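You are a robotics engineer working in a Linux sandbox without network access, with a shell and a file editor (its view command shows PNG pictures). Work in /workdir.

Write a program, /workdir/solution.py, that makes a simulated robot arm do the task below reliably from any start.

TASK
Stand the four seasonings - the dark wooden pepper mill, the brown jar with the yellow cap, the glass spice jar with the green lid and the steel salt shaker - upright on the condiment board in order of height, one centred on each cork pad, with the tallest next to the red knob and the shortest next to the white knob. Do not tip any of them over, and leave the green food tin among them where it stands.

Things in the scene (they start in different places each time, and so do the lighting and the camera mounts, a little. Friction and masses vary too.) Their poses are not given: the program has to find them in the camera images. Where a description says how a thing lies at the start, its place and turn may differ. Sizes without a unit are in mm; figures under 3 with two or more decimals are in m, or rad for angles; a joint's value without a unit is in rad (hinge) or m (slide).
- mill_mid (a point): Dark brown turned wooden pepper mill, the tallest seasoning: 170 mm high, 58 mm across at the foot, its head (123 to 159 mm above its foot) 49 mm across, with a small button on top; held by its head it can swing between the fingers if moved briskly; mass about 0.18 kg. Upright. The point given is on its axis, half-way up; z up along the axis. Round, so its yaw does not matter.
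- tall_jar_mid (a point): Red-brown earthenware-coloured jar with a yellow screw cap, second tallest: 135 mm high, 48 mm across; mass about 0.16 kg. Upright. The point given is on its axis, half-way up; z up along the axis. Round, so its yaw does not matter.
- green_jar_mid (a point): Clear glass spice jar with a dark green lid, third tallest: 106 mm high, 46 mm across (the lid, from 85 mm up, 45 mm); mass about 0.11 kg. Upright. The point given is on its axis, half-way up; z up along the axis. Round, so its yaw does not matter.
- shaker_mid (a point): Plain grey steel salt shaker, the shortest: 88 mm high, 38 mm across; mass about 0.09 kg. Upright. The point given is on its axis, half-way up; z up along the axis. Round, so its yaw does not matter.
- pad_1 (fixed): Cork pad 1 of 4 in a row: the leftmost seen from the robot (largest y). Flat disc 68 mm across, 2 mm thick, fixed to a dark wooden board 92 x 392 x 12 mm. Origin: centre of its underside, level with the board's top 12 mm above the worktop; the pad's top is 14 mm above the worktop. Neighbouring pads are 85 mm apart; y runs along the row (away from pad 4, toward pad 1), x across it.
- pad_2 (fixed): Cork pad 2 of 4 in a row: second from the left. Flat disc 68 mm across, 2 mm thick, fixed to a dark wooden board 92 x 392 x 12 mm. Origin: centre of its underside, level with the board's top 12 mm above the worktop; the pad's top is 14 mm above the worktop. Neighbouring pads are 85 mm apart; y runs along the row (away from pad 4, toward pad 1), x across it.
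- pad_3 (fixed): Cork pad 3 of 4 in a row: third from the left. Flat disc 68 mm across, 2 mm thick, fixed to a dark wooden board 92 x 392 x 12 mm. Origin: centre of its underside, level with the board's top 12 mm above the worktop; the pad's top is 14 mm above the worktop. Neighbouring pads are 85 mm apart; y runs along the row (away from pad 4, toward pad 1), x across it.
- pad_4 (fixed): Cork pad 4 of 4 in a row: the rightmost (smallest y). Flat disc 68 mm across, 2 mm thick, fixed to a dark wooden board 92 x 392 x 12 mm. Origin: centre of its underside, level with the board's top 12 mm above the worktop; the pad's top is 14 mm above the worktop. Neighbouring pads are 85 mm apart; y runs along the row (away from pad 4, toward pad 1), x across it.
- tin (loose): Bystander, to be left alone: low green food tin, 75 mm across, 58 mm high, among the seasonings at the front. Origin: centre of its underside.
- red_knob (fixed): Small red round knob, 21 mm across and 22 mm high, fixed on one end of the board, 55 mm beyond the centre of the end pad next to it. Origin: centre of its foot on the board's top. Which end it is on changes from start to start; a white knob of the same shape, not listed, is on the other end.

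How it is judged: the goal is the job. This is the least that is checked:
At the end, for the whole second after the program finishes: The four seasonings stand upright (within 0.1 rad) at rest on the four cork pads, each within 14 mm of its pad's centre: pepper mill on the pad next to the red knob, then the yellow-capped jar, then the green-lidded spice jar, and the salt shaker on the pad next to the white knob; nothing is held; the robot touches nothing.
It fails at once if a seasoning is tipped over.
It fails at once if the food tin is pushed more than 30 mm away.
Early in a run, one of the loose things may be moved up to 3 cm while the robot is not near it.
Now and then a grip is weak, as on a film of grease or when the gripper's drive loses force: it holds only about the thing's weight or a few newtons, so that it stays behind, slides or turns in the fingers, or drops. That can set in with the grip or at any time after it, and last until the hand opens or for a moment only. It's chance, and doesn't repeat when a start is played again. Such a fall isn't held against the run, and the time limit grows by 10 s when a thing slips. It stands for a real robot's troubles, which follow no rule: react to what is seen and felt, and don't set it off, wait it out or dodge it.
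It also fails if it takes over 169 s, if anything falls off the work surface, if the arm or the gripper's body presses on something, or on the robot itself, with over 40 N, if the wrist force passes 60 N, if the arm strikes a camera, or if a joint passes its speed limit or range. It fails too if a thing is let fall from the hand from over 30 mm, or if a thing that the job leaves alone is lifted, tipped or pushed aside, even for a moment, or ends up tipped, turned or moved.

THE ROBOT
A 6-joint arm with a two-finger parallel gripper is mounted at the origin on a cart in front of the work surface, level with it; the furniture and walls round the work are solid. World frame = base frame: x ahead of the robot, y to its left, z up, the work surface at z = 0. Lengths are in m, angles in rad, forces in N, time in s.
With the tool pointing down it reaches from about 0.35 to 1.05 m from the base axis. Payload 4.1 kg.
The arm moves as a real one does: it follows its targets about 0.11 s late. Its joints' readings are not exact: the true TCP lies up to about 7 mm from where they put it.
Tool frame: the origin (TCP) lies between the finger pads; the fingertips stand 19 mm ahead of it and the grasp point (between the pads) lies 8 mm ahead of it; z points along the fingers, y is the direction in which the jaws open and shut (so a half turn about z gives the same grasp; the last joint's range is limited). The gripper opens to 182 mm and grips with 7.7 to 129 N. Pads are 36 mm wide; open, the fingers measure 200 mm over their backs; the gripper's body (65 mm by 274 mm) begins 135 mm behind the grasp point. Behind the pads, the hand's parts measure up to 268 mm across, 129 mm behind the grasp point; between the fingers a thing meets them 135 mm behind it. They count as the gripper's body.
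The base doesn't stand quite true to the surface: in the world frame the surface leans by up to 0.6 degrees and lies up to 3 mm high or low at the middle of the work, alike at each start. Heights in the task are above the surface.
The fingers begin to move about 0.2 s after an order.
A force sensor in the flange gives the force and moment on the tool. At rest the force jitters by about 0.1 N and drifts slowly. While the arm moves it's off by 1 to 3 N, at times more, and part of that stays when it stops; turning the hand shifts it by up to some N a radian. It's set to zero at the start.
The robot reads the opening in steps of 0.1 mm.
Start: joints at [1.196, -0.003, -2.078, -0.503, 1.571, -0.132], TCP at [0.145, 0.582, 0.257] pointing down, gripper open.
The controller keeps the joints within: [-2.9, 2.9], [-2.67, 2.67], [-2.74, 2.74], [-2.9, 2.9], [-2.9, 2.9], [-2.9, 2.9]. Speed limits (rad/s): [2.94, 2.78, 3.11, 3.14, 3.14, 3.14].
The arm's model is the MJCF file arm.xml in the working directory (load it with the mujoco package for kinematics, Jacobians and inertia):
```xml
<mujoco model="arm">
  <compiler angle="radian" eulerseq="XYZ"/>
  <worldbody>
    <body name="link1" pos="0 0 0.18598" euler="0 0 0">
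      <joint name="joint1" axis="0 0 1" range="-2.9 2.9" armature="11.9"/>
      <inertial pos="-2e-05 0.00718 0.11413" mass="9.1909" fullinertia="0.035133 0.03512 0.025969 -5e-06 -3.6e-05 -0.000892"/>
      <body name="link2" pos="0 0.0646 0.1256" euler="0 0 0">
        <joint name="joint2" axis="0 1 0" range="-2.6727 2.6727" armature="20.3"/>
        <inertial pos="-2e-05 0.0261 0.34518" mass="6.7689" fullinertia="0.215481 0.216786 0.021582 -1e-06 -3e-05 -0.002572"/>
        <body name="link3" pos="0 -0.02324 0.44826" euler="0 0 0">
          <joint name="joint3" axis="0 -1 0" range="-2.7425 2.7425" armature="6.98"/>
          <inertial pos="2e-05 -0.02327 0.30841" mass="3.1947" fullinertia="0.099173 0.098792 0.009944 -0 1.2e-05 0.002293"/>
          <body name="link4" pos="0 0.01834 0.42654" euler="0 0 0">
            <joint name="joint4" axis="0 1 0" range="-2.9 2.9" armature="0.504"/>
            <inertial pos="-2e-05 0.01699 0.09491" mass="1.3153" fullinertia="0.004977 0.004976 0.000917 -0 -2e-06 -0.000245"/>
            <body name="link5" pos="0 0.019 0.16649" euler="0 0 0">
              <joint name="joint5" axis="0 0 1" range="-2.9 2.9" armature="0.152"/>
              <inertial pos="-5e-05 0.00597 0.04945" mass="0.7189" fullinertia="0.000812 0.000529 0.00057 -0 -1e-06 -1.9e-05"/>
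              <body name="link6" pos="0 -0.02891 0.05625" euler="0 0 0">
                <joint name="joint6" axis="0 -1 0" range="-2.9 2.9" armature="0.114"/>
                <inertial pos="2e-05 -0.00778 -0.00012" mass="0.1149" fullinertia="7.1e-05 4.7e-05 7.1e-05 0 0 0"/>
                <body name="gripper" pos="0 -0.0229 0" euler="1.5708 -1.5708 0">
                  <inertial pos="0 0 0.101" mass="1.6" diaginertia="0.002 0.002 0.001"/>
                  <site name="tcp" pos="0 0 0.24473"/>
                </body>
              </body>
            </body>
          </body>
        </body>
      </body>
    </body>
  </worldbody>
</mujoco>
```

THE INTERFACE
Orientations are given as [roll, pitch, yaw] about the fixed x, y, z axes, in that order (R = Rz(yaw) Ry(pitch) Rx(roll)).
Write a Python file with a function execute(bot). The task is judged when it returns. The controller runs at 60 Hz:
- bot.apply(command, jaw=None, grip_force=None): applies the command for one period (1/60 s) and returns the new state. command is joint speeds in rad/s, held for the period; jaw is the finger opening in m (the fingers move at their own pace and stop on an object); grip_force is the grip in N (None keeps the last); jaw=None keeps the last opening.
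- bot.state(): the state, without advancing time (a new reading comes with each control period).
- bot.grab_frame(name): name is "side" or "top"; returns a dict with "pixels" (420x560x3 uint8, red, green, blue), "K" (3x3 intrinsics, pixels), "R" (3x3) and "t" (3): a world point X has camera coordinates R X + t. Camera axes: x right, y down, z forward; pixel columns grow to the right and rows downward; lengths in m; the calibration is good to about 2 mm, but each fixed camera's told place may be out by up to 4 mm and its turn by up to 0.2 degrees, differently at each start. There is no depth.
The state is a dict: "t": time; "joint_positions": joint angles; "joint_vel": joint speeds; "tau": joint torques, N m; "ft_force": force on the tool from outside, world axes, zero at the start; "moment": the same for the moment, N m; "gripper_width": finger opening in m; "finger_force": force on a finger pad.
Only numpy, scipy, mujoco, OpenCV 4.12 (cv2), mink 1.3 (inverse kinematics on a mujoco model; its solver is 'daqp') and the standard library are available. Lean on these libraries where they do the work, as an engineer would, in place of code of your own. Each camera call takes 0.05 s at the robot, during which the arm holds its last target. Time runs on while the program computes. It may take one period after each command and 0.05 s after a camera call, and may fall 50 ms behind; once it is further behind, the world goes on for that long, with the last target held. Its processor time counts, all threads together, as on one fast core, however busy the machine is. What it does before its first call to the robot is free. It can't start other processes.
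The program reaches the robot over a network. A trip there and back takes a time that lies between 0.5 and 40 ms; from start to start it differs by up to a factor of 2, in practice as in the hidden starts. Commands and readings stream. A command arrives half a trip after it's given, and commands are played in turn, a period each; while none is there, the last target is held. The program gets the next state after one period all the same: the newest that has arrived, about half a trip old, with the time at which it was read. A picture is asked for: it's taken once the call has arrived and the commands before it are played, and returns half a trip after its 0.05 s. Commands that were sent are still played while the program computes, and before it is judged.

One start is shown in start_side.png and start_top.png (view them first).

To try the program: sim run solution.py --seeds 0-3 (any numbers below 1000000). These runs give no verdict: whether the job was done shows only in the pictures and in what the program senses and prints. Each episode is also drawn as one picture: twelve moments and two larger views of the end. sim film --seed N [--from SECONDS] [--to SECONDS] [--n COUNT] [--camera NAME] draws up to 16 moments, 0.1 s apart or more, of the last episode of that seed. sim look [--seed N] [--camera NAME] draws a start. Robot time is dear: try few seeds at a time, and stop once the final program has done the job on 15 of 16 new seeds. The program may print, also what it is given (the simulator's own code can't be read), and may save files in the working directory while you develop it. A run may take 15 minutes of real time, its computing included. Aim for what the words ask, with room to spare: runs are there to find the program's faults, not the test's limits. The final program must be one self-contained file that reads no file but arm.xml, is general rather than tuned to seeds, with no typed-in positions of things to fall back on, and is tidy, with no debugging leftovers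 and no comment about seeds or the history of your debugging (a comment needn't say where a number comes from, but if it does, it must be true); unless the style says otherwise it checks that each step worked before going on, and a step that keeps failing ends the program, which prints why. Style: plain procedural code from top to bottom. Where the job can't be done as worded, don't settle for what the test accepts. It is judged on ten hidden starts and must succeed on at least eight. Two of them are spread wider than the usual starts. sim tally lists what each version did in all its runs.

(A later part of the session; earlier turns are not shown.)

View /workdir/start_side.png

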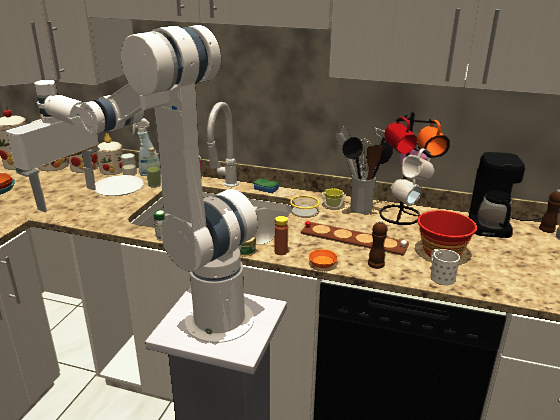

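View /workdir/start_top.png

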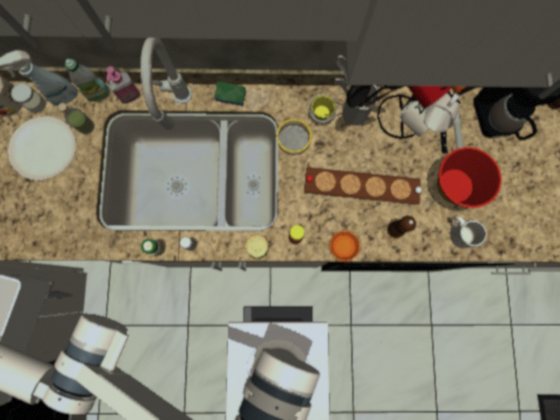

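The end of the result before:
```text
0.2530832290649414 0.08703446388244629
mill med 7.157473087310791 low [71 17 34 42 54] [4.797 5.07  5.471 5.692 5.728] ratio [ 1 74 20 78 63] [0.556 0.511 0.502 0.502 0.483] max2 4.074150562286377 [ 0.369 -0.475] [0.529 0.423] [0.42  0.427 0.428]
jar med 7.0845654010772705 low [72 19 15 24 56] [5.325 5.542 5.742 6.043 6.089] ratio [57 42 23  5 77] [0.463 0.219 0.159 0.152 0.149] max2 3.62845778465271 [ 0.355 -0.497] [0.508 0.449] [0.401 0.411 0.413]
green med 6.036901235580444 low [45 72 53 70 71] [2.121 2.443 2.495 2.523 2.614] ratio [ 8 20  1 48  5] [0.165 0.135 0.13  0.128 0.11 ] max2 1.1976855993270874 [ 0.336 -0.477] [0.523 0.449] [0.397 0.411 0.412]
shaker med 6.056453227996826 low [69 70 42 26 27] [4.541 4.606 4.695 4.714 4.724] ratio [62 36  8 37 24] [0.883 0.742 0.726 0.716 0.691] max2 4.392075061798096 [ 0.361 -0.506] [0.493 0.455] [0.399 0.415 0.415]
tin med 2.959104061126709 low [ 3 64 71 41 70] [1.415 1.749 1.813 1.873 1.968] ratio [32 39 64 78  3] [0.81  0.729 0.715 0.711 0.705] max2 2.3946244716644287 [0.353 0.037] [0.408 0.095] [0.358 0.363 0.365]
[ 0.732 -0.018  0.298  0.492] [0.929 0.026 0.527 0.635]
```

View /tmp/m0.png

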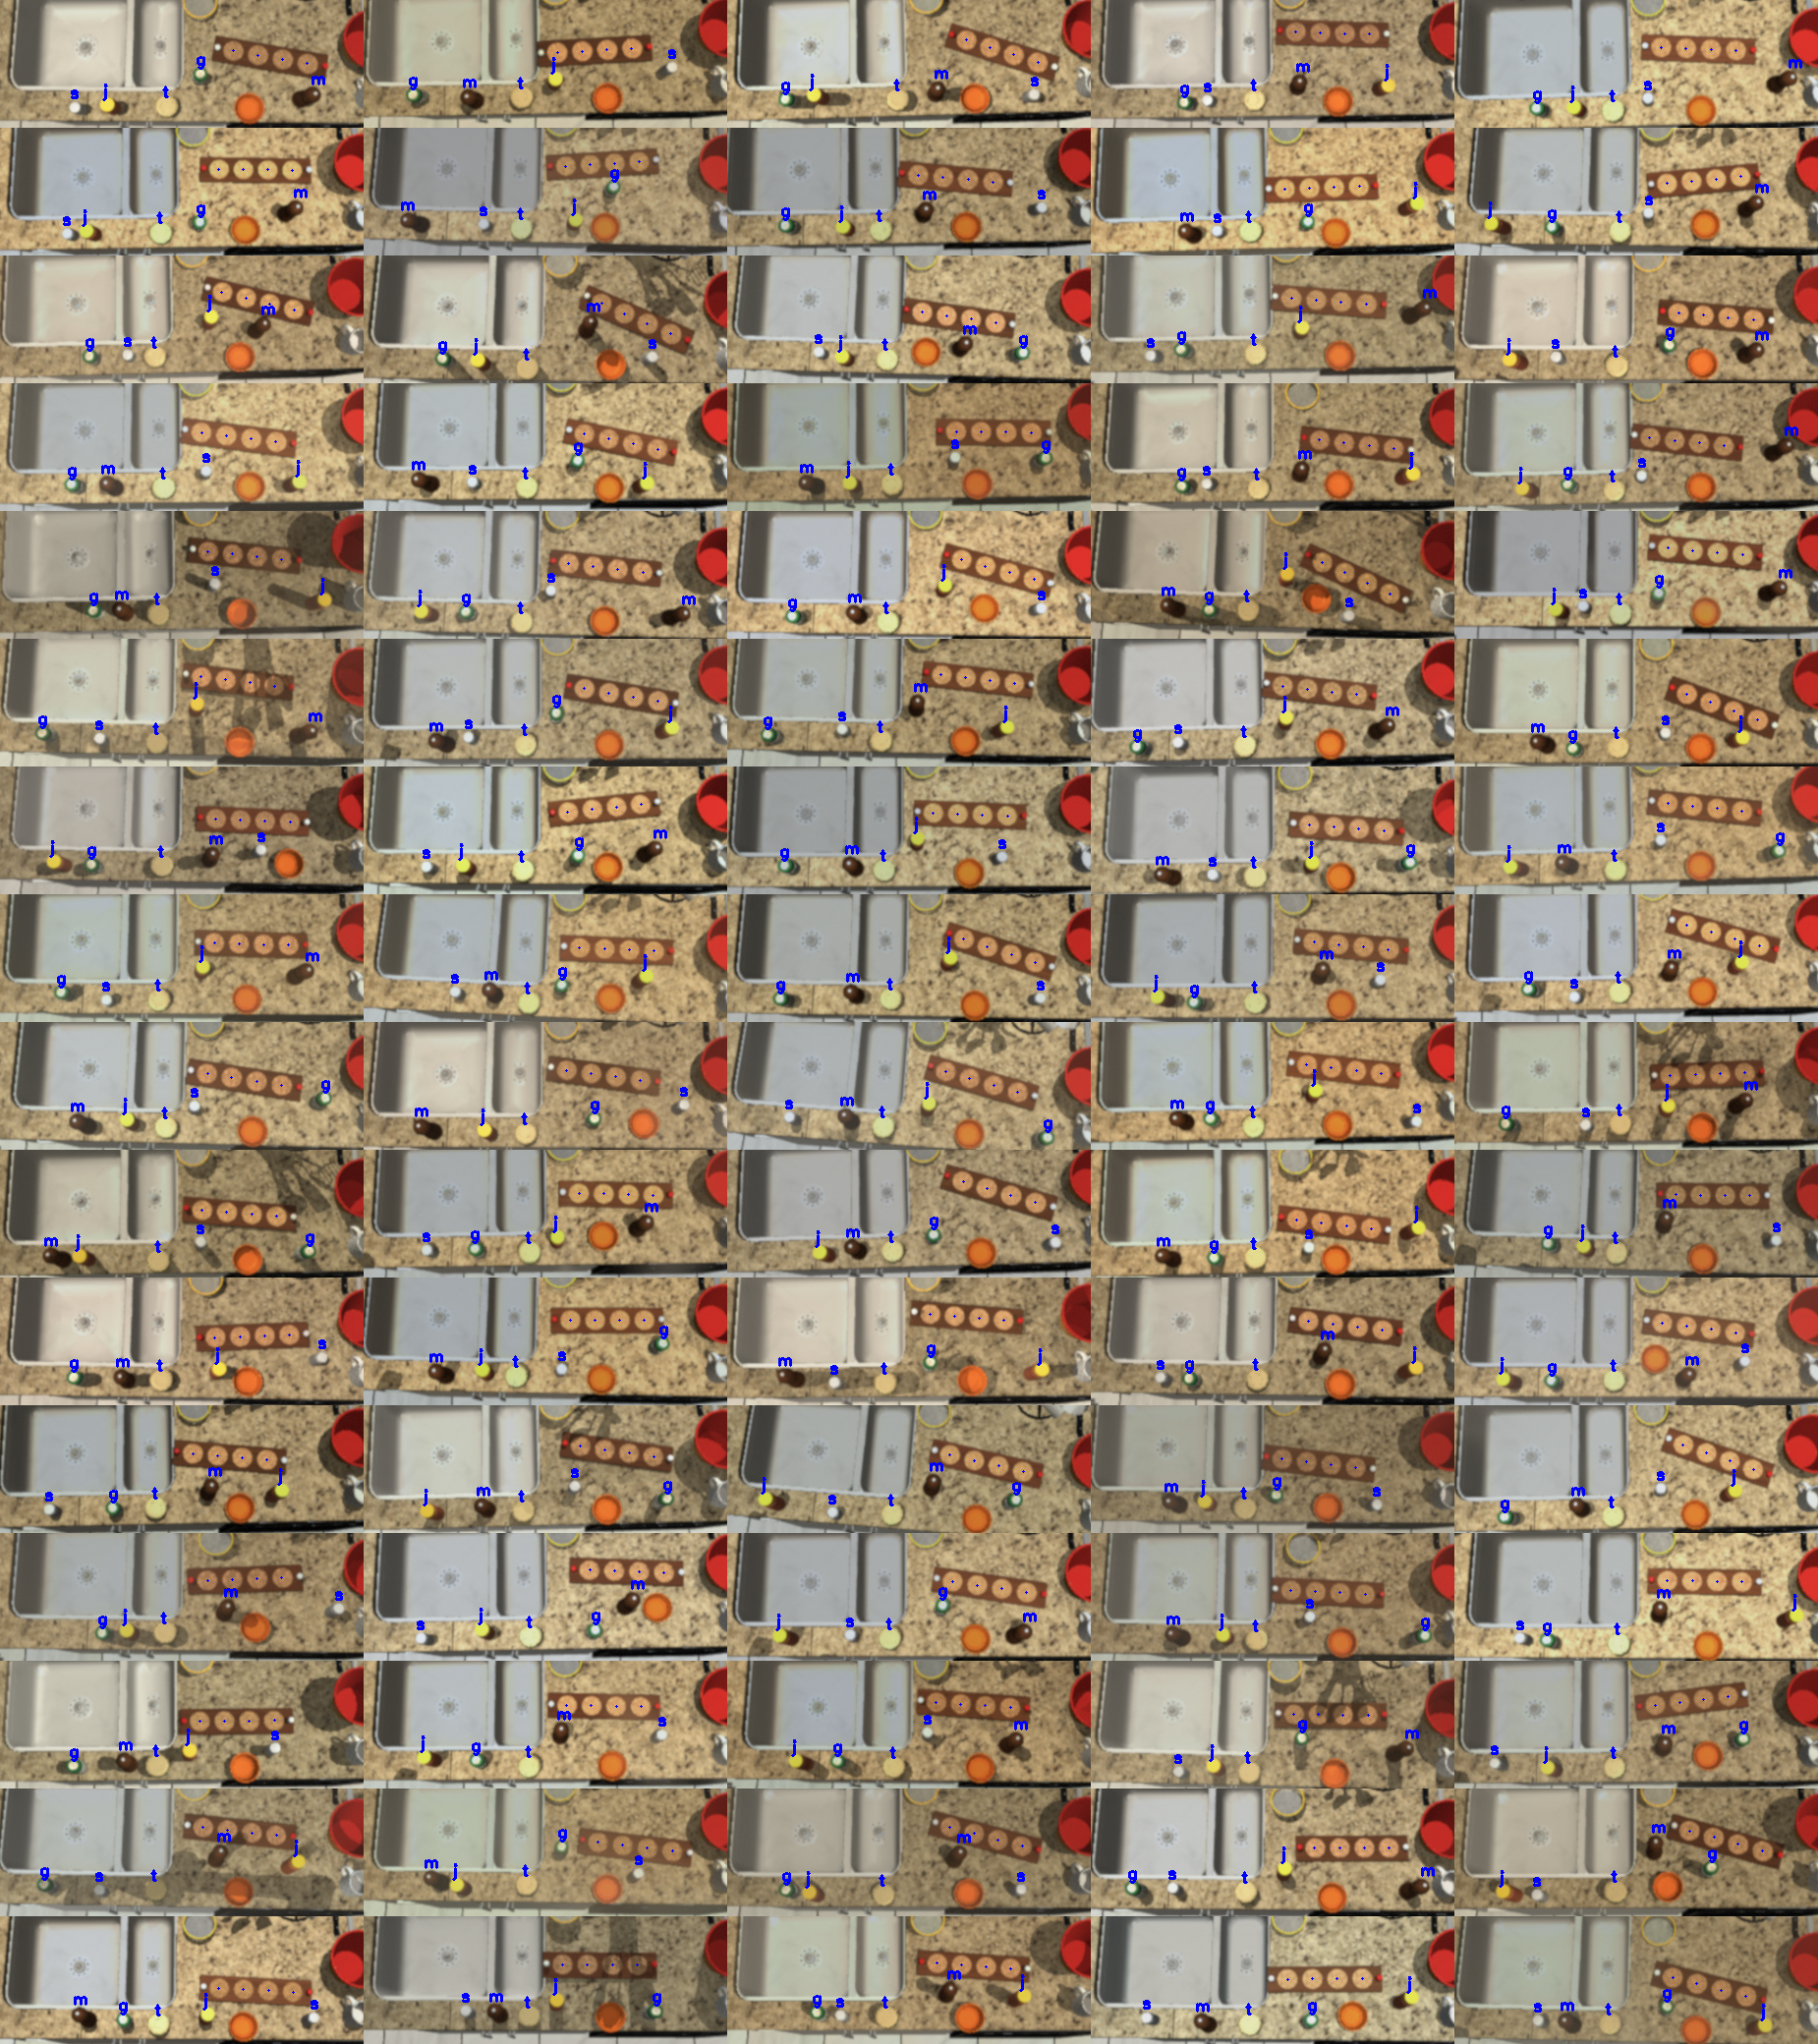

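```bash
cd /workdir; cat > mot.py <<'E'
import mink, mujoco
DT = 1 / 60
MODEL = mujoco.MjModel.from_xml_path("arm.xml")
ARM = mink.Configuration(MODEL)
TCP_TASK = mink.FrameTask("tcp", "site", position_cost=1.0, orientation_cost=0.1)
LIMITS = [mink.ConfigurationLimit(MODEL, min_distance_from_limits=0.02),
          mink.VelocityLimit(MODEL, {f"joint{i}": 2.0 for i in range(1, 7)})]
hand = {}
def tool_frame(pose):
    x, y, z, yaw = pose
    return mink.SE3.from_rotation_and_translation(mink.SO3.from_rpy_radians(np.pi, 0, yaw + np.pi / 2), np.array([x, y, z + 0.008]))
def step(bot, pose):
    TCP_TASK.set_target(tool_frame(pose))
    v = mink.solve_ik(ARM, [TCP_TASK], DT, "daqp", damping=1e-6, limits=LIMITS)
    ARM.integrate_inplace(v, DT)
    hand["pose"] = np.array(pose, float)
    return bot.apply(v, jaw=hand["jaw"], grip_force=hand["grip"])
def move(bot, pose, T):
    a = hand["pose"].copy()
    for s in np.linspace(0, 1, int(T / DT)):
        step(bot, a + (np.array(pose) - a) * s**3 * (10 - 15 * s + 6 * s * s))
def wait(bot, T):
    return [step(bot, hand["pose"]) for _ in range(int(T / DT))]
def init(bot):
    ARM.update(bot.state()["joint_positions"])
    T = ARM.get_transform_frame_to_world("tcp", "site"); R = T.rotation().as_matrix()
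    hand.update(pose=np.r_[T.translation() - [0, 0, 0.008], np.arctan2(R[1, 1], R[0, 1])], jaw=0.11, grip=25.0)
E
cat > logw.py <<'E'
import pickle, os, time
class Log:
    def __init__(s, bot): s.b=bot; s.S=[]; s.F=[]
    def apply(s, c, jaw=None, grip_force=None):
        st=s.b.apply(c, jaw=jaw, grip_force=grip_force); s.S.append(dict(st,pose=hand['pose'].copy(),qc=ARM.q.copy(),jaw=jaw,grip=grip_force)); return st
    def state(s): return s.b.state()
    def grab_frame(s,n):
        f=s.b.grab_frame(n); s.F.append((s.b.state()['t'],n,f)); return f
_execute=execute
def execute(bot):
    L=Log(bot)
    try: _execute(L)
    finally:
        n='data/run_%d_%d.pkl'%(len(os.listdir('data')),os.getpid()); pickle.dump((L.S,L.F),open(n,'wb')); print('log',n)
E
cat > e1.py <<'E'
def execute(bot):
    init(bot); print(hand)
    v=make_view(bot.grab_frame('top')); pads,knobs,_,red=find_board(v)
    if red[1]>red[0]: pads=pads[::-1]
    names=['mill','jar','green','shaker']; H=dict(mill=.139,jar=.095,green=.07,shaker=.068)
    LOOK=[.25,.1,.26,-np.pi/2]
    move(bot,LOOK,2.5); wait(bot,.3)
    v=make_view(bot.grab_frame('top')); bot.grab_frame('side')
    P={n:find(v,n)[0] for n in names}; print(P,pads)
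    for n in sorted(names,key=lambda n:P[n][1])[:2]:
        p=find(make_view(bot.grab_frame('top')),n)[0]; pad=pads[names.index(n)]
        hand['jaw']=.1
        move(bot,[*p,.22,-np.pi],2.2); bot.grab_frame('top');bot.grab_frame('side'); move(bot,[*p,H[n],-np.pi],1.5); wait(bot,.6); bot.grab_frame('side')
        for w in np.arange(.08,.03,-.02*DT): hand['jaw']=w; step(bot,hand['pose'])
        hand['jaw']=0; wait(bot,.6); bot.grab_frame('side')
        move(bot,[*p,H[n]+.06,-np.pi],1); wait(bot,.5)
        move(bot,[*pad,H[n]+.06,-np.pi],2.2); wait(bot,.3);bot.grab_frame('side'); bot.grab_frame('top'); move(bot,[*pad,H[n]+.028,-np.pi],.8)
        f0=np.mean([s['ft_force'][2] for s in wait(bot,.5)[-12:]])
        while hand['pose'][2]>H[n]+.002:
            if step(bot,hand['pose']-[0,0,.012*DT,0])['ft_force'][2]-f0>3: break
        print(n,'contact',hand['pose'][2]-H[n]); wait(bot,.5)
        hand['jaw']=.08; wait(bot,.8); move(bot,[*pad,.195,-np.pi],1.2); move(bot,[pad[0]-.1,pad[1],.23,-np.pi],1); move(bot,LOOK,2); wait(bot,.3)
        print('err',find(make_view(bot.grab_frame('top')),n)[0]-pad)
E
cat vis.py mot.py e1.py logw.py > dev.py; sim run dev.py --seeds 3
```

```text
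seed 3: stopped at 15.24 s: the arm or the gripper's body pressed on something with over 40 N (gripper body/arm wrist3 on utensil_can_c4) (15.24 s, 0.12 s of it while the program computed)
  peaks (forces smoothed over 0.04 s; joint_speed as a share of its limit): {'wrist_N': 46.26, 'joint_speed': 0.4}
  printed:
    {'pose': array([ 0.14463594,  0.5818468 ,  0.24875988, -0.24379656]), 'jaw': 0.11, 'grip': 25.0}
    {'mill': array([ 0.4415, -0.0845]), 'jar': array([ 0.428, -0.359]), 'green': array([0.3875, 0.2795]), 'shaker': array([0.394, 0.209])} [[ 0.63253152 -0.08161812]
     [ 0.62845247 -0.16652018]
     [ 0.62437343 -0.25142225]
     [ 0.62029438 -0.33632432]]
    log data/run_4_2208.pkl
seed 3 drawn, picture: /workdir/pics/film_5_3.png
1 run
```

View /workdir/pics/film_5_3.png

```bash
cd /workdir; cat > pl.py <<'E'
import pickle,sys,numpy as np,cv2,mujoco
np.set_printoptions(precision=3,suppress=True,linewidth=220)
S,F=pickle.load(open(sys.argv[1],'rb')); a,b,k=float(sys.argv[2]),float(sys.argv[3]),int(sys.argv[4])
m=mujoco.MjModel.from_xml_path('arm.xml');D=mujoco.MjData(m)
for s in [s for s in S if a<=s['t']<=b][::k]:
    D.qpos[:]=s['joint_positions'];mujoco.mj_kinematics(m,D)
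    print('%.2f'%s['t'],s['pose'],((D.site_xpos[0]-[0,0,.008]-s['pose'][:3])*1e3).round(1),'F',s['ft_force'].round(2),'M',s['moment'],'w %.4f %.4f ff %.2f'%(s['jaw'],s['gripper_width'],s['finger_force']))
E
python pl.py data/run_4_2208.pkl 6 16 6
python -c "
import pickle,cv2,numpy as np
S,F=pickle.load(open('data/run_4_2208.pkl','rb'))
ims=[f['pixels'][:,:,::-1] for t,n,f in F]; print(len(ims))
ims=ims[1:10]
while len(ims)<9: ims.append(ims[0]*0)
cv2.imwrite('/tmp/m0.png',np.vstack([np.hstack(ims[i*3:i*3+3]) for i in range(3)]))"
```

View /tmp/m0.png

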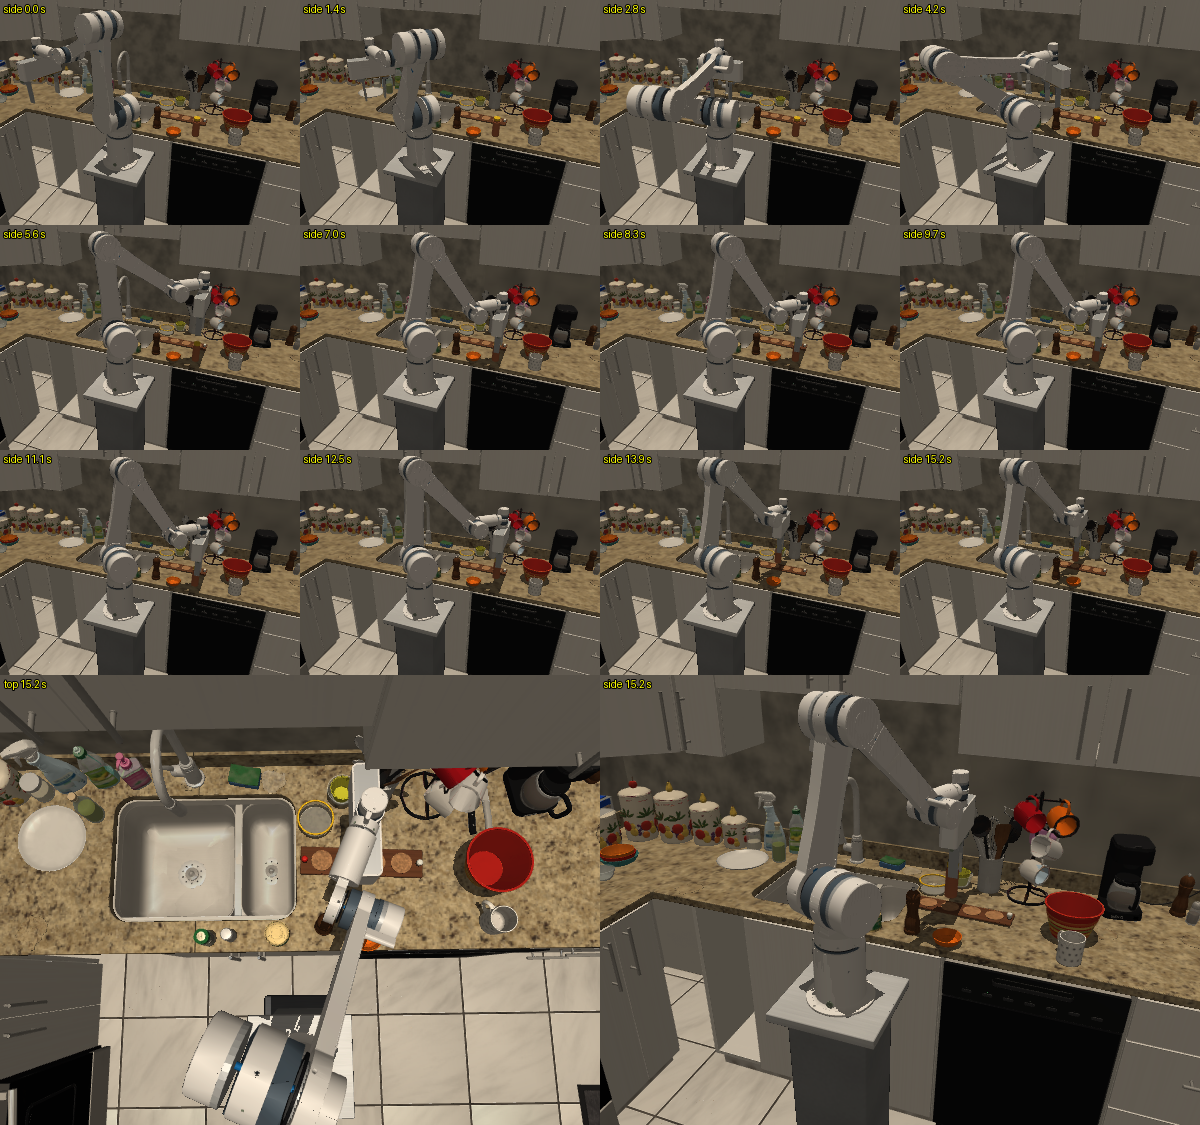

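```text
6.01 [ 0.428 -0.359  0.184 -3.142] [ 2.5 -3.3 17.5] F [-3.07 -2.64 -0.65] M [ 0.044  0.061 -0.017] w 0.1000 0.1000 ff 0.00
6.11 [ 0.428 -0.359  0.169 -3.142] [ 1.9 -2.6 18.4] F [-2.   -2.85  0.7 ] M [ 0.031  0.038 -0.014] w 0.1000 0.1000 ff 0.00
6.21 [ 0.428 -0.359  0.154 -3.142] [ 1.9 -2.7 19.4] F [-2.49 -3.81  0.48] M [ 0.003  0.029 -0.013] w 0.1000 0.1000 ff 0.00
6.31 [ 0.428 -0.359  0.138 -3.142] [ 1.9 -2.6 19. ] F [-2.78 -1.91 -0.43] M [ 0.014  0.032 -0.016] w 0.1000 0.1000 ff 0.00
6.41 [ 0.428 -0.359  0.124 -3.142] [ 1.7 -2.4 17.2] F [-1.05 -2.17 -0.59] M [ 0.005  0.028 -0.019] w 0.1000 0.1000 ff 0.00
6.51 [ 0.428 -0.359  0.112 -3.142] [ 1.5 -2.2 14.4] F [-2.24 -3.25 -0.06] M [ 0.009  0.027 -0.016] w 0.1000 0.1000 ff 0.00
6.61 [ 0.428 -0.359  0.104 -3.142] [ 1.3 -2.  10.8] F [-1.44 -2.47  0.05] M [ 0.002  0.026 -0.004] w 0.1000 0.1000 ff 0.00
6.71 [ 0.428 -0.359  0.098 -3.142] [ 1.1 -1.7  6.9] F [-2.01 -2.38 -1.09] M [ 0.004  0.018 -0.014] w 0.1000 0.1000 ff 0.00
6.81 [ 0.428 -0.359  0.096 -3.142] [ 0.6 -1.2  3.4] F [-2.2  -2.72 -1.01] M [ 0.017  0.026 -0.016] w 0.1000 0.1000 ff 0.00
6.91 [ 0.428 -0.359  0.095 -3.142] [ 0.4 -1.   1.3] F [-1.99 -2.82 -0.71] M [ 0.013  0.038 -0.009] w 0.1000 0.1000 ff 0.00
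7.01 [ 0.428 -0.359  0.095 -3.142] [ 0.5 -1.1  1. ] F [-2.14 -3.05 -0.22] M [ 0.014  0.027 -0.011] w 0.1000 0.1000 ff 0.00
7.11 [ 0.428 -0.359  0.095 -3.142] [ 0.5 -1.1  1. ] F [-2.28 -3.2  -0.18] M [-0.003  0.026 -0.018] w 0.1000 0.1000 ff 0.00
7.21 [ 0.428 -0.359  0.095 -3.142] [ 0.4 -1.   0.9] F [-2.01 -2.93 -0.19] M [ 0.009  0.029 -0.005] w 0.1000 0.1000 ff 0.00
7.31 [ 0.428 -0.359  0.095 -3.142] [ 0.3 -0.9  0.8] F [-2.18 -3.36 -0.56] M [ 0.005  0.033 -0.016] w 0.1000 0.1000 ff 0.00
7.41 [ 0.428 -0.359  0.095 -3.142] [ 0.3 -0.8  0.8] F [-2.17 -3.01 -0.48] M [ 0.004  0.021 -0.009] w 0.1000 0.1000 ff 0.00
7.51 [ 0.428 -0.359  0.095 -3.142] [ 0.3 -0.8  0.8] F [-2.32 -3.24 -0.62] M [ 0.011  0.033 -0.018] w 0.1000 0.1000 ff 0.00
7.66 [ 0.428 -0.359  0.095 -3.142] [ 0.2 -0.8  0.7] F [-2.09 -3.25 -0.38] M [ 0.012  0.017 -0.009] w 0.0787 0.1000 ff 0.00
7.76 [ 0.428 -0.359  0.095 -3.142] [ 0.2 -0.8  0.7] F [-2.16 -3.21 -0.29] M [ 0.009  0.028 -0.01 ] w 0.0767 0.1000 ff 0.00
7.86 [ 0.428 -0.359  0.095 -3.142] [ 0.2 -0.8  0.7] F [-2.32 -3.09 -0.25] M [ 0.01   0.041 -0.016] w 0.0747 0.0882 ff 0.00
7.96 [ 0.428 -0.359  0.095 -3.142] [ 0.2 -0.8  0.7] F [-2.12 -3.3  -0.41] M [ 0.014  0.03  -0.012] w 0.0727 0.0785 ff 0.00
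8.06 [ 0.428 -0.359  0.095 -3.142] [ 0.2 -0.8  0.7] F [-2.   -3.2  -0.28] M [ 0.002  0.03  -0.008] w 0.0707 0.0756 ff 0.00
8.16 [ 0.428 -0.359  0.095 -3.142] [ 0.2 -0.8  0.7] F [-2.13 -3.15 -0.5 ] M [ 0.008  0.023 -0.01 ] w 0.0687 0.0735 ff 0.00
8.26 [ 0.428 -0.359  0.095 -3.142] [ 0.2 -0.8  0.7] F [-2.34 -3.   -0.22] M [ 0.006  0.019 -0.005] w 0.0667 0.0714 ff 0.00
8.36 [ 0.428 -0.359  0.095 -3.142] [ 0.2 -0.8  0.7] F [-2.18 -3.1  -0.42] M [-0.002  0.019 -0.007] w 0.0647 0.0695 ff 0.00
8.46 [ 0.428 -0.359  0.095 -3.142] [ 0.2 -0.8  0.7] F [-2.21 -3.16 -0.29] M [ 0.008  0.021 -0.015] w 0.0627 0.0675 ff 0.00
8.56 [ 0.428 -0.359  0.095 -3.142] [ 0.2 -0.8  0.7] F [-1.98 -3.03 -0.57] M [ 0.006  0.025 -0.022] w 0.0607 0.0654 ff 0.00
8.66 [ 0.428 -0.359  0.095 -3.142] [ 0.2 -0.8  0.7] F [-2.11 -3.05 -0.45] M [ 0.007  0.027 -0.016] w 0.0587 0.0635 ff 0.00
8.76 [ 0.428 -0.359  0.095 -3.142] [ 0.2 -0.8  0.7] F [-2.05 -3.06 -0.41] M [ 0.007  0.019 -0.012] w 0.0567 0.0614 ff 0.00
8.86 [ 0.428 -0.359  0.095 -3.142] [ 0.2 -0.8  0.7] F [-1.94 -3.26 -0.48] M [ 0.003  0.021 -0.019] w 0.0547 0.0595 ff 0.00
8.96 [ 0.428 -0.359  0.095 -3.142] [ 0.2 -0.8  0.7] F [-2.09 -3.07 -0.41] M [ 0.011  0.032 -0.006] w 0.0527 0.0575 ff 0.00
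9.06 [ 0.428 -0.359  0.095 -3.142] [ 0.2 -0.8  0.7] F [-2.22 -3.11 -0.46] M [ 0.007  0.015 -0.014] w 0.0507 0.0554 ff 0.00
9.16 [ 0.428 -0.359  0.095 -3.142] [ 0.2 -0.8  0.7] F [-1.97 -3.07 -0.48] M [ 0.006  0.027 -0.01 ] w 0.0487 0.0535 ff 0.00
9.26 [ 0.428 -0.359  0.095 -3.142] [ 0.2 -0.8  0.7] F [-2.11 -3.01 -0.34] M [ 0.005  0.028 -0.016] w 0.0467 0.0515 ff 0.00
9.36 [ 0.428 -0.359  0.095 -3.142] [ 0.2 -0.8  0.7] F [-2.45 -3.11 -0.05] M [0.019 0.14  0.004] w 0.0447 0.0494 ff 0.17
9.46 [ 0.428 -0.359  0.095 -3.142] [ 0.2 -0.8  0.7] F [-3.04 -3.03  0.42] M [ 0.021  0.294 -0.008] w 0.0427 0.0476 ff 14.19
9.56 [ 0.428 -0.359  0.095 -3.142] [ 0.2 -0.8  0.7] F [-2.78 -3.22  0.26] M [0.01  0.242 0.001] w 0.0407 0.0474 ff 25.00
9.66 [ 0.428 -0.359  0.095 -3.142] [ 0.2 -0.8  0.7] F [-2.73 -3.    0.16] M [0.007 0.248 0.001] w 0.0387 0.0474 ff 25.00
9.76 [ 0.428 -0.359  0.095 -3.142] [ 0.2 -0.8  0.7] F [-2.75 -2.98  0.25] M [ 0.014  0.246 -0.018] w 0.0367 0.0474 ff 25.00
9.86 [ 0.428 -0.359  0.095 -3.142] [ 0.2 -0.8  0.7] F [-3.04 -3.03  0.13] M [ 0.018  0.244 -0.003] w 0.0347 0.0474 ff 25.00
9.96 [ 0.428 -0.359  0.095 -3.142] [ 0.2 -0.8  0.7] F [-2.88 -3.04  0.13] M [ 0.017  0.24  -0.005] w 0.0327 0.0474 ff 25.00
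10.06 [ 0.428 -0.359  0.095 -3.142] [ 0.2 -0.8  0.7] F [-2.91 -3.02  0.25] M [ 0.012  0.243 -0.013] w 0.0307 0.0474 ff 25.00
10.16 [ 0.428 -0.359  0.095 -3.142] [ 0.2 -0.8  0.7] F [-2.7  -2.94  0.12] M [ 0.014  0.242 -0.005] w 0.0000 0.0474 ff 25.00
10.26 [ 0.428 -0.359  0.095 -3.142] [ 0.2 -0.8  0.7] F [-2.8  -3.21  0.27] M [ 0.014  0.244 -0.007] w 0.0000 0.0474 ff 25.00
10.36 [ 0.428 -0.359  0.095 -3.142] [ 0.2 -0.8  0.7] F [-2.74 -3.2   0.2 ] M [ 0.011  0.244 -0.006] w 0.0000 0.0474 ff 25.00
10.46 [ 0.428 -0.359  0.095 -3.142] [ 0.2 -0.8  0.7] F [-2.95 -3.1   0.27] M [ 0.019  0.242 -0.009] w 0.0000 0.0474 ff 25.00
10.56 [ 0.428 -0.359  0.095 -3.142] [ 0.2 -0.8  0.7] F [-2.84 -2.89  0.16] M [ 0.011  0.246 -0.006] w 0.0000 0.0474 ff 25.00
10.66 [ 0.428 -0.359  0.095 -3.142] [ 0.2 -0.8  0.7] F [-2.83 -3.11  0.31] M [ 0.019  0.24  -0.009] w 0.0000 0.0474 ff 25.00
10.81 [ 0.428 -0.359  0.095 -3.142] [ 0.2 -0.8  0.6] F [-2.92 -3.    0.26] M [ 0.014  0.246 -0.006] w 0.0000 0.0474 ff 25.00
10.91 [ 0.428 -0.359  0.097 -3.142] [ 0.2 -0.8 -1.5] F [-2.7  -3.08  0.24] M [ 0.023  0.24  -0.014] w 0.0000 0.0474 ff 25.00
11.01 [ 0.428 -0.359  0.103 -3.142] [ 0.1 -0.6 -6.7] F [-0.92 -3.88 -1.37] M [-0.134 -0.081 -0.01 ] w 0.0000 0.0474 ff 24.99
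11.11 [ 0.428 -0.359  0.111 -3.142] [ -2.3   2.  -13.5] F [-1.86 -3.21 -3.1 ] M [-0.022 -0.002 -0.007] w 0.0000 0.0474 ff 24.99
11.21 [ 0.428 -0.359  0.122 -3.142] [ -4.    3.9 -16.9] F [-2.25 -2.21 -3.36] M [ 0.077  0.092 -0.014] w 0.0000 0.0474 ff 24.99
11.31 [ 0.428 -0.359  0.133 -3.142] [ -2.9   2.7 -15.4] F [-1.67 -2.7  -2.82] M [-0.027 -0.001 -0.014] w 0.0000 0.0474 ff 24.99
11.41 [ 0.428 -0.359  0.143 -3.142] [ -2.2   1.9 -13. ] F [-1.96 -2.45 -2.26] M [-0.006  0.014 -0.01 ] w 0.0000 0.0474 ff 24.99
11.51 [ 0.428 -0.359  0.151 -3.142] [-1.9  1.6 -9.7] F [-1.85 -2.47 -2.03] M [ 0.014  0.031 -0.016] w 0.0000 0.0474 ff 24.99
11.61 [ 0.428 -0.359  0.154 -3.142] [-1.2  0.8 -5. ] F [-1.78 -2.5  -2.02] M [ 0.013  0.021 -0.001] w 0.0000 0.0474 ff 24.99
11.71 [ 0.428 -0.359  0.155 -3.142] [-0.3 -0.2 -0.8] F [-2.31 -2.67 -1.33] M [-0.006  0.006 -0.014] w 0.0000 0.0474 ff 24.99
11.81 [ 0.428 -0.359  0.155 -3.142] [-0.1 -0.4  0.2] F [-2.31 -3.   -2.66] M [-0.013  0.015 -0.014] w 0.0000 0.0474 ff 24.99
11.91 [ 0.428 -0.359  0.155 -3.142] [-0.3 -0.2  0.1] F [-1.99 -2.92 -2.84] M [ 0.007  0.031 -0.013] w 0.0000 0.0474 ff 24.99
12.01 [ 0.428 -0.359  0.155 -3.142] [-0.2 -0.3  0.2] F [-2.08 -2.9  -2.69] M [ 0.023  0.035 -0.014] w 0.0000 0.0474 ff 24.99
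12.11 [ 0.428 -0.359  0.155 -3.142] [-0.  -0.5  0.4] F [-2.02 -2.83 -2.36] M [ 0.004  0.028 -0.017] w 0.0000 0.0474 ff 24.99
12.21 [ 0.428 -0.359  0.155 -3.142] [ 0.1 -0.6  0.5] F [-2.24 -2.63 -2.41] M [-0.001  0.031 -0.003] w 0.0000 0.0474 ff 24.99
12.31 [ 0.428 -0.359  0.155 -3.142] [ 0.  -0.7  0.6] F [-1.89 -2.85 -2.54] M [ 0.01   0.023 -0.015] w 0.0000 0.0474 ff 24.99
12.41 [ 0.429 -0.358  0.155 -3.142] [-0.7 -1.4  0.6] F [-1.97 -3.07 -2.51] M [ 0.003  0.03  -0.008] w 0.0000 0.0474 ff 24.99
12.51 [ 0.431 -0.356  0.155 -3.142] [-2.6 -3.4  0.8] F [-2.79 -2.8  -2.61] M [-0.019  0.057 -0.019] w 0.0000 0.0474 ff 24.99
12.61 [ 0.435 -0.352  0.155 -3.142] [-4.5 -5.5  1.2] F [-2.5  -3.48 -2.83] M [-0.04   0.078 -0.013] w 0.0000 0.0474 ff 24.99
12.71 [ 0.442 -0.346  0.155 -3.142] [-6.5 -7.7  2. ] F [-2.45 -3.07 -2.31] M [-0.05   0.094 -0.02 ] w 0.0000 0.0474 ff 24.99
12.81 [ 0.451 -0.337  0.155 -3.142] [ -8.5 -10.    3.1] F [-2.72 -3.39 -0.99] M [-0.063  0.094 -0.01 ] w 0.0000 0.0474 ff 24.99
12.91 [ 0.462 -0.326  0.155 -3.142] [-10.7 -12.1   2.8] F [-1.45 -3.47 -2.31] M [-0.047  0.08  -0.012] w 0.0000 0.0474 ff 24.99
13.01 [ 0.475 -0.313  0.155 -3.142] [-13.  -13.7   1.8] F [-2.39 -3.08 -2.12] M [-0.028  0.102 -0.005] w 0.0000 0.0474 ff 24.99
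13.11 [ 0.491 -0.299  0.155 -3.142] [-14.9 -15.1   1.1] F [-3.1  -3.91 -2.18] M [-0.041  0.077 -0.017] w 0.0000 0.0474 ff 24.99
13.21 [ 0.507 -0.283  0.155 -3.142] [-16.3 -16.4   1.1] F [-3.31 -2.66 -2.16] M [-0.03   0.061 -0.022] w 0.0000 0.0474 ff 24.99
13.31 [ 0.524 -0.267  0.155 -3.142] [-17.1 -17.1   1.1] F [-3.15 -3.86 -1.35] M [-0.019  0.046 -0.005] w 0.0000 0.0474 ff 24.99
13.41 [ 0.541 -0.25   0.155 -3.142] [-17.4 -17.3   1.1] F [-2.28 -3.7  -1.45] M [-0.     0.041 -0.016] w 0.0000 0.0474 ff 24.99
13.51 [ 0.558 -0.234  0.155 -3.142] [-17.  -16.8   1.1] F [-1.45 -2.17 -2.57] M [ 0.012  0.025 -0.011] w 0.0000 0.0474 ff 24.99
13.61 [ 0.574 -0.219  0.155 -3.142] [-16.  -15.7   1.1] F [-2.45 -3.27 -3.56] M [ 0.022  0.016 -0.011] w 0.0000 0.0474 ff 24.99
13.71 [ 0.588 -0.205  0.155 -3.142] [-14.4 -14.    1. ] F [-2.62 -3.03 -2.7 ] M [ 0.038  0.003 -0.015] w 0.0000 0.0474 ff 24.99
13.81 [ 0.6   -0.194  0.155 -3.142] [-12.4 -11.9   1. ] F [-2.41 -3.65 -1.73] M [ 0.045 -0.014 -0.01 ] w 0.0000 0.0474 ff 24.99
13.91 [ 0.61  -0.184  0.155 -3.142] [-10.   -9.7   0.9] F [-1.48 -2.92 -2.31] M [ 0.044 -0.006 -0.014] w 0.0000 0.0474 ff 24.99
14.01 [ 0.618 -0.176  0.155 -3.142] [-7.4 -7.5  0.8] F [-2.21 -2.69 -1.63] M [ 0.048 -0.021 -0.012] w 0.0000 0.0474 ff 24.99
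14.11 [ 0.624 -0.171  0.155 -3.142] [-5.  -5.2  0.7] F [-2.53 -2.27 -1.96] M [ 0.042 -0.019 -0.016] w 0.0000 0.0474 ff 24.99
14.21 [ 0.627 -0.168  0.155 -3.142] [-2.8 -3.2  0.7] F [-2.03 -2.87 -1.78] M [ 0.036 -0.022 -0.014] w 0.0000 0.0474 ff 24.99
14.31 [ 0.628 -0.167  0.155 -3.142] [-1.  -1.5  0.7] F [-1.72 -2.56 -2.49] M [ 0.035 -0.008 -0.018] w 0.0000 0.0474 ff 24.99
14.41 [ 0.628 -0.167  0.155 -3.142] [ 0.1 -0.5  0.7] F [-1.76 -3.32 -2.15] M [ 0.018  0.004 -0.013] w 0.0000 0.0474 ff 24.99
14.51 [ 0.628 -0.167  0.155 -3.142] [ 0.4 -0.2  0.8] F [-2.26 -3.1  -2.2 ] M [-0.005  0.036 -0.006] w 0.0000 0.0474 ff 24.99
14.61 [ 0.628 -0.167  0.155 -3.142] [ 0.4 -0.2  0.8] F [-2.32 -3.09 -2.12] M [-0.004  0.038 -0.027] w 0.0000 0.0474 ff 24.99
14.71 [ 0.628 -0.167  0.155 -3.142] [ 0.4 -0.2  0.8] F [-2.55 -3.17 -2.26] M [-0.007  0.042 -0.014] w 0.0000 0.0474 ff 24.99
14.91 [ 0.628 -0.167  0.155 -3.142] [ 0.4 -0.2  0.9] F [-2.52 -3.13 -2.13] M [-0.001  0.043 -0.018] w 0.0000 0.0474 ff 24.99
15.01 [ 0.628 -0.167  0.153 -3.142] [ 0.4 -0.2  2.8] F [-2.73 -3.56 -2.03] M [-0.005  0.035 -0.02 ] w 0.0000 0.0474 ff 24.99
15.11 [ 0.628 -0.167  0.148 -3.142] [-0.1 -0.   5.5] F [-1.73 -2.84 -1.06] M [-0.005  0.048 -0.009] w 0.0000 0.0474 ff 24.99
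15.21 [ 0.628 -0.167  0.141 -3.142] [ 2.3 -1.  10. ] F [-14.88   2.19   5.47] M [0.534 0.76  0.683] w 0.0000 0.0474 ff 24.99
10
```

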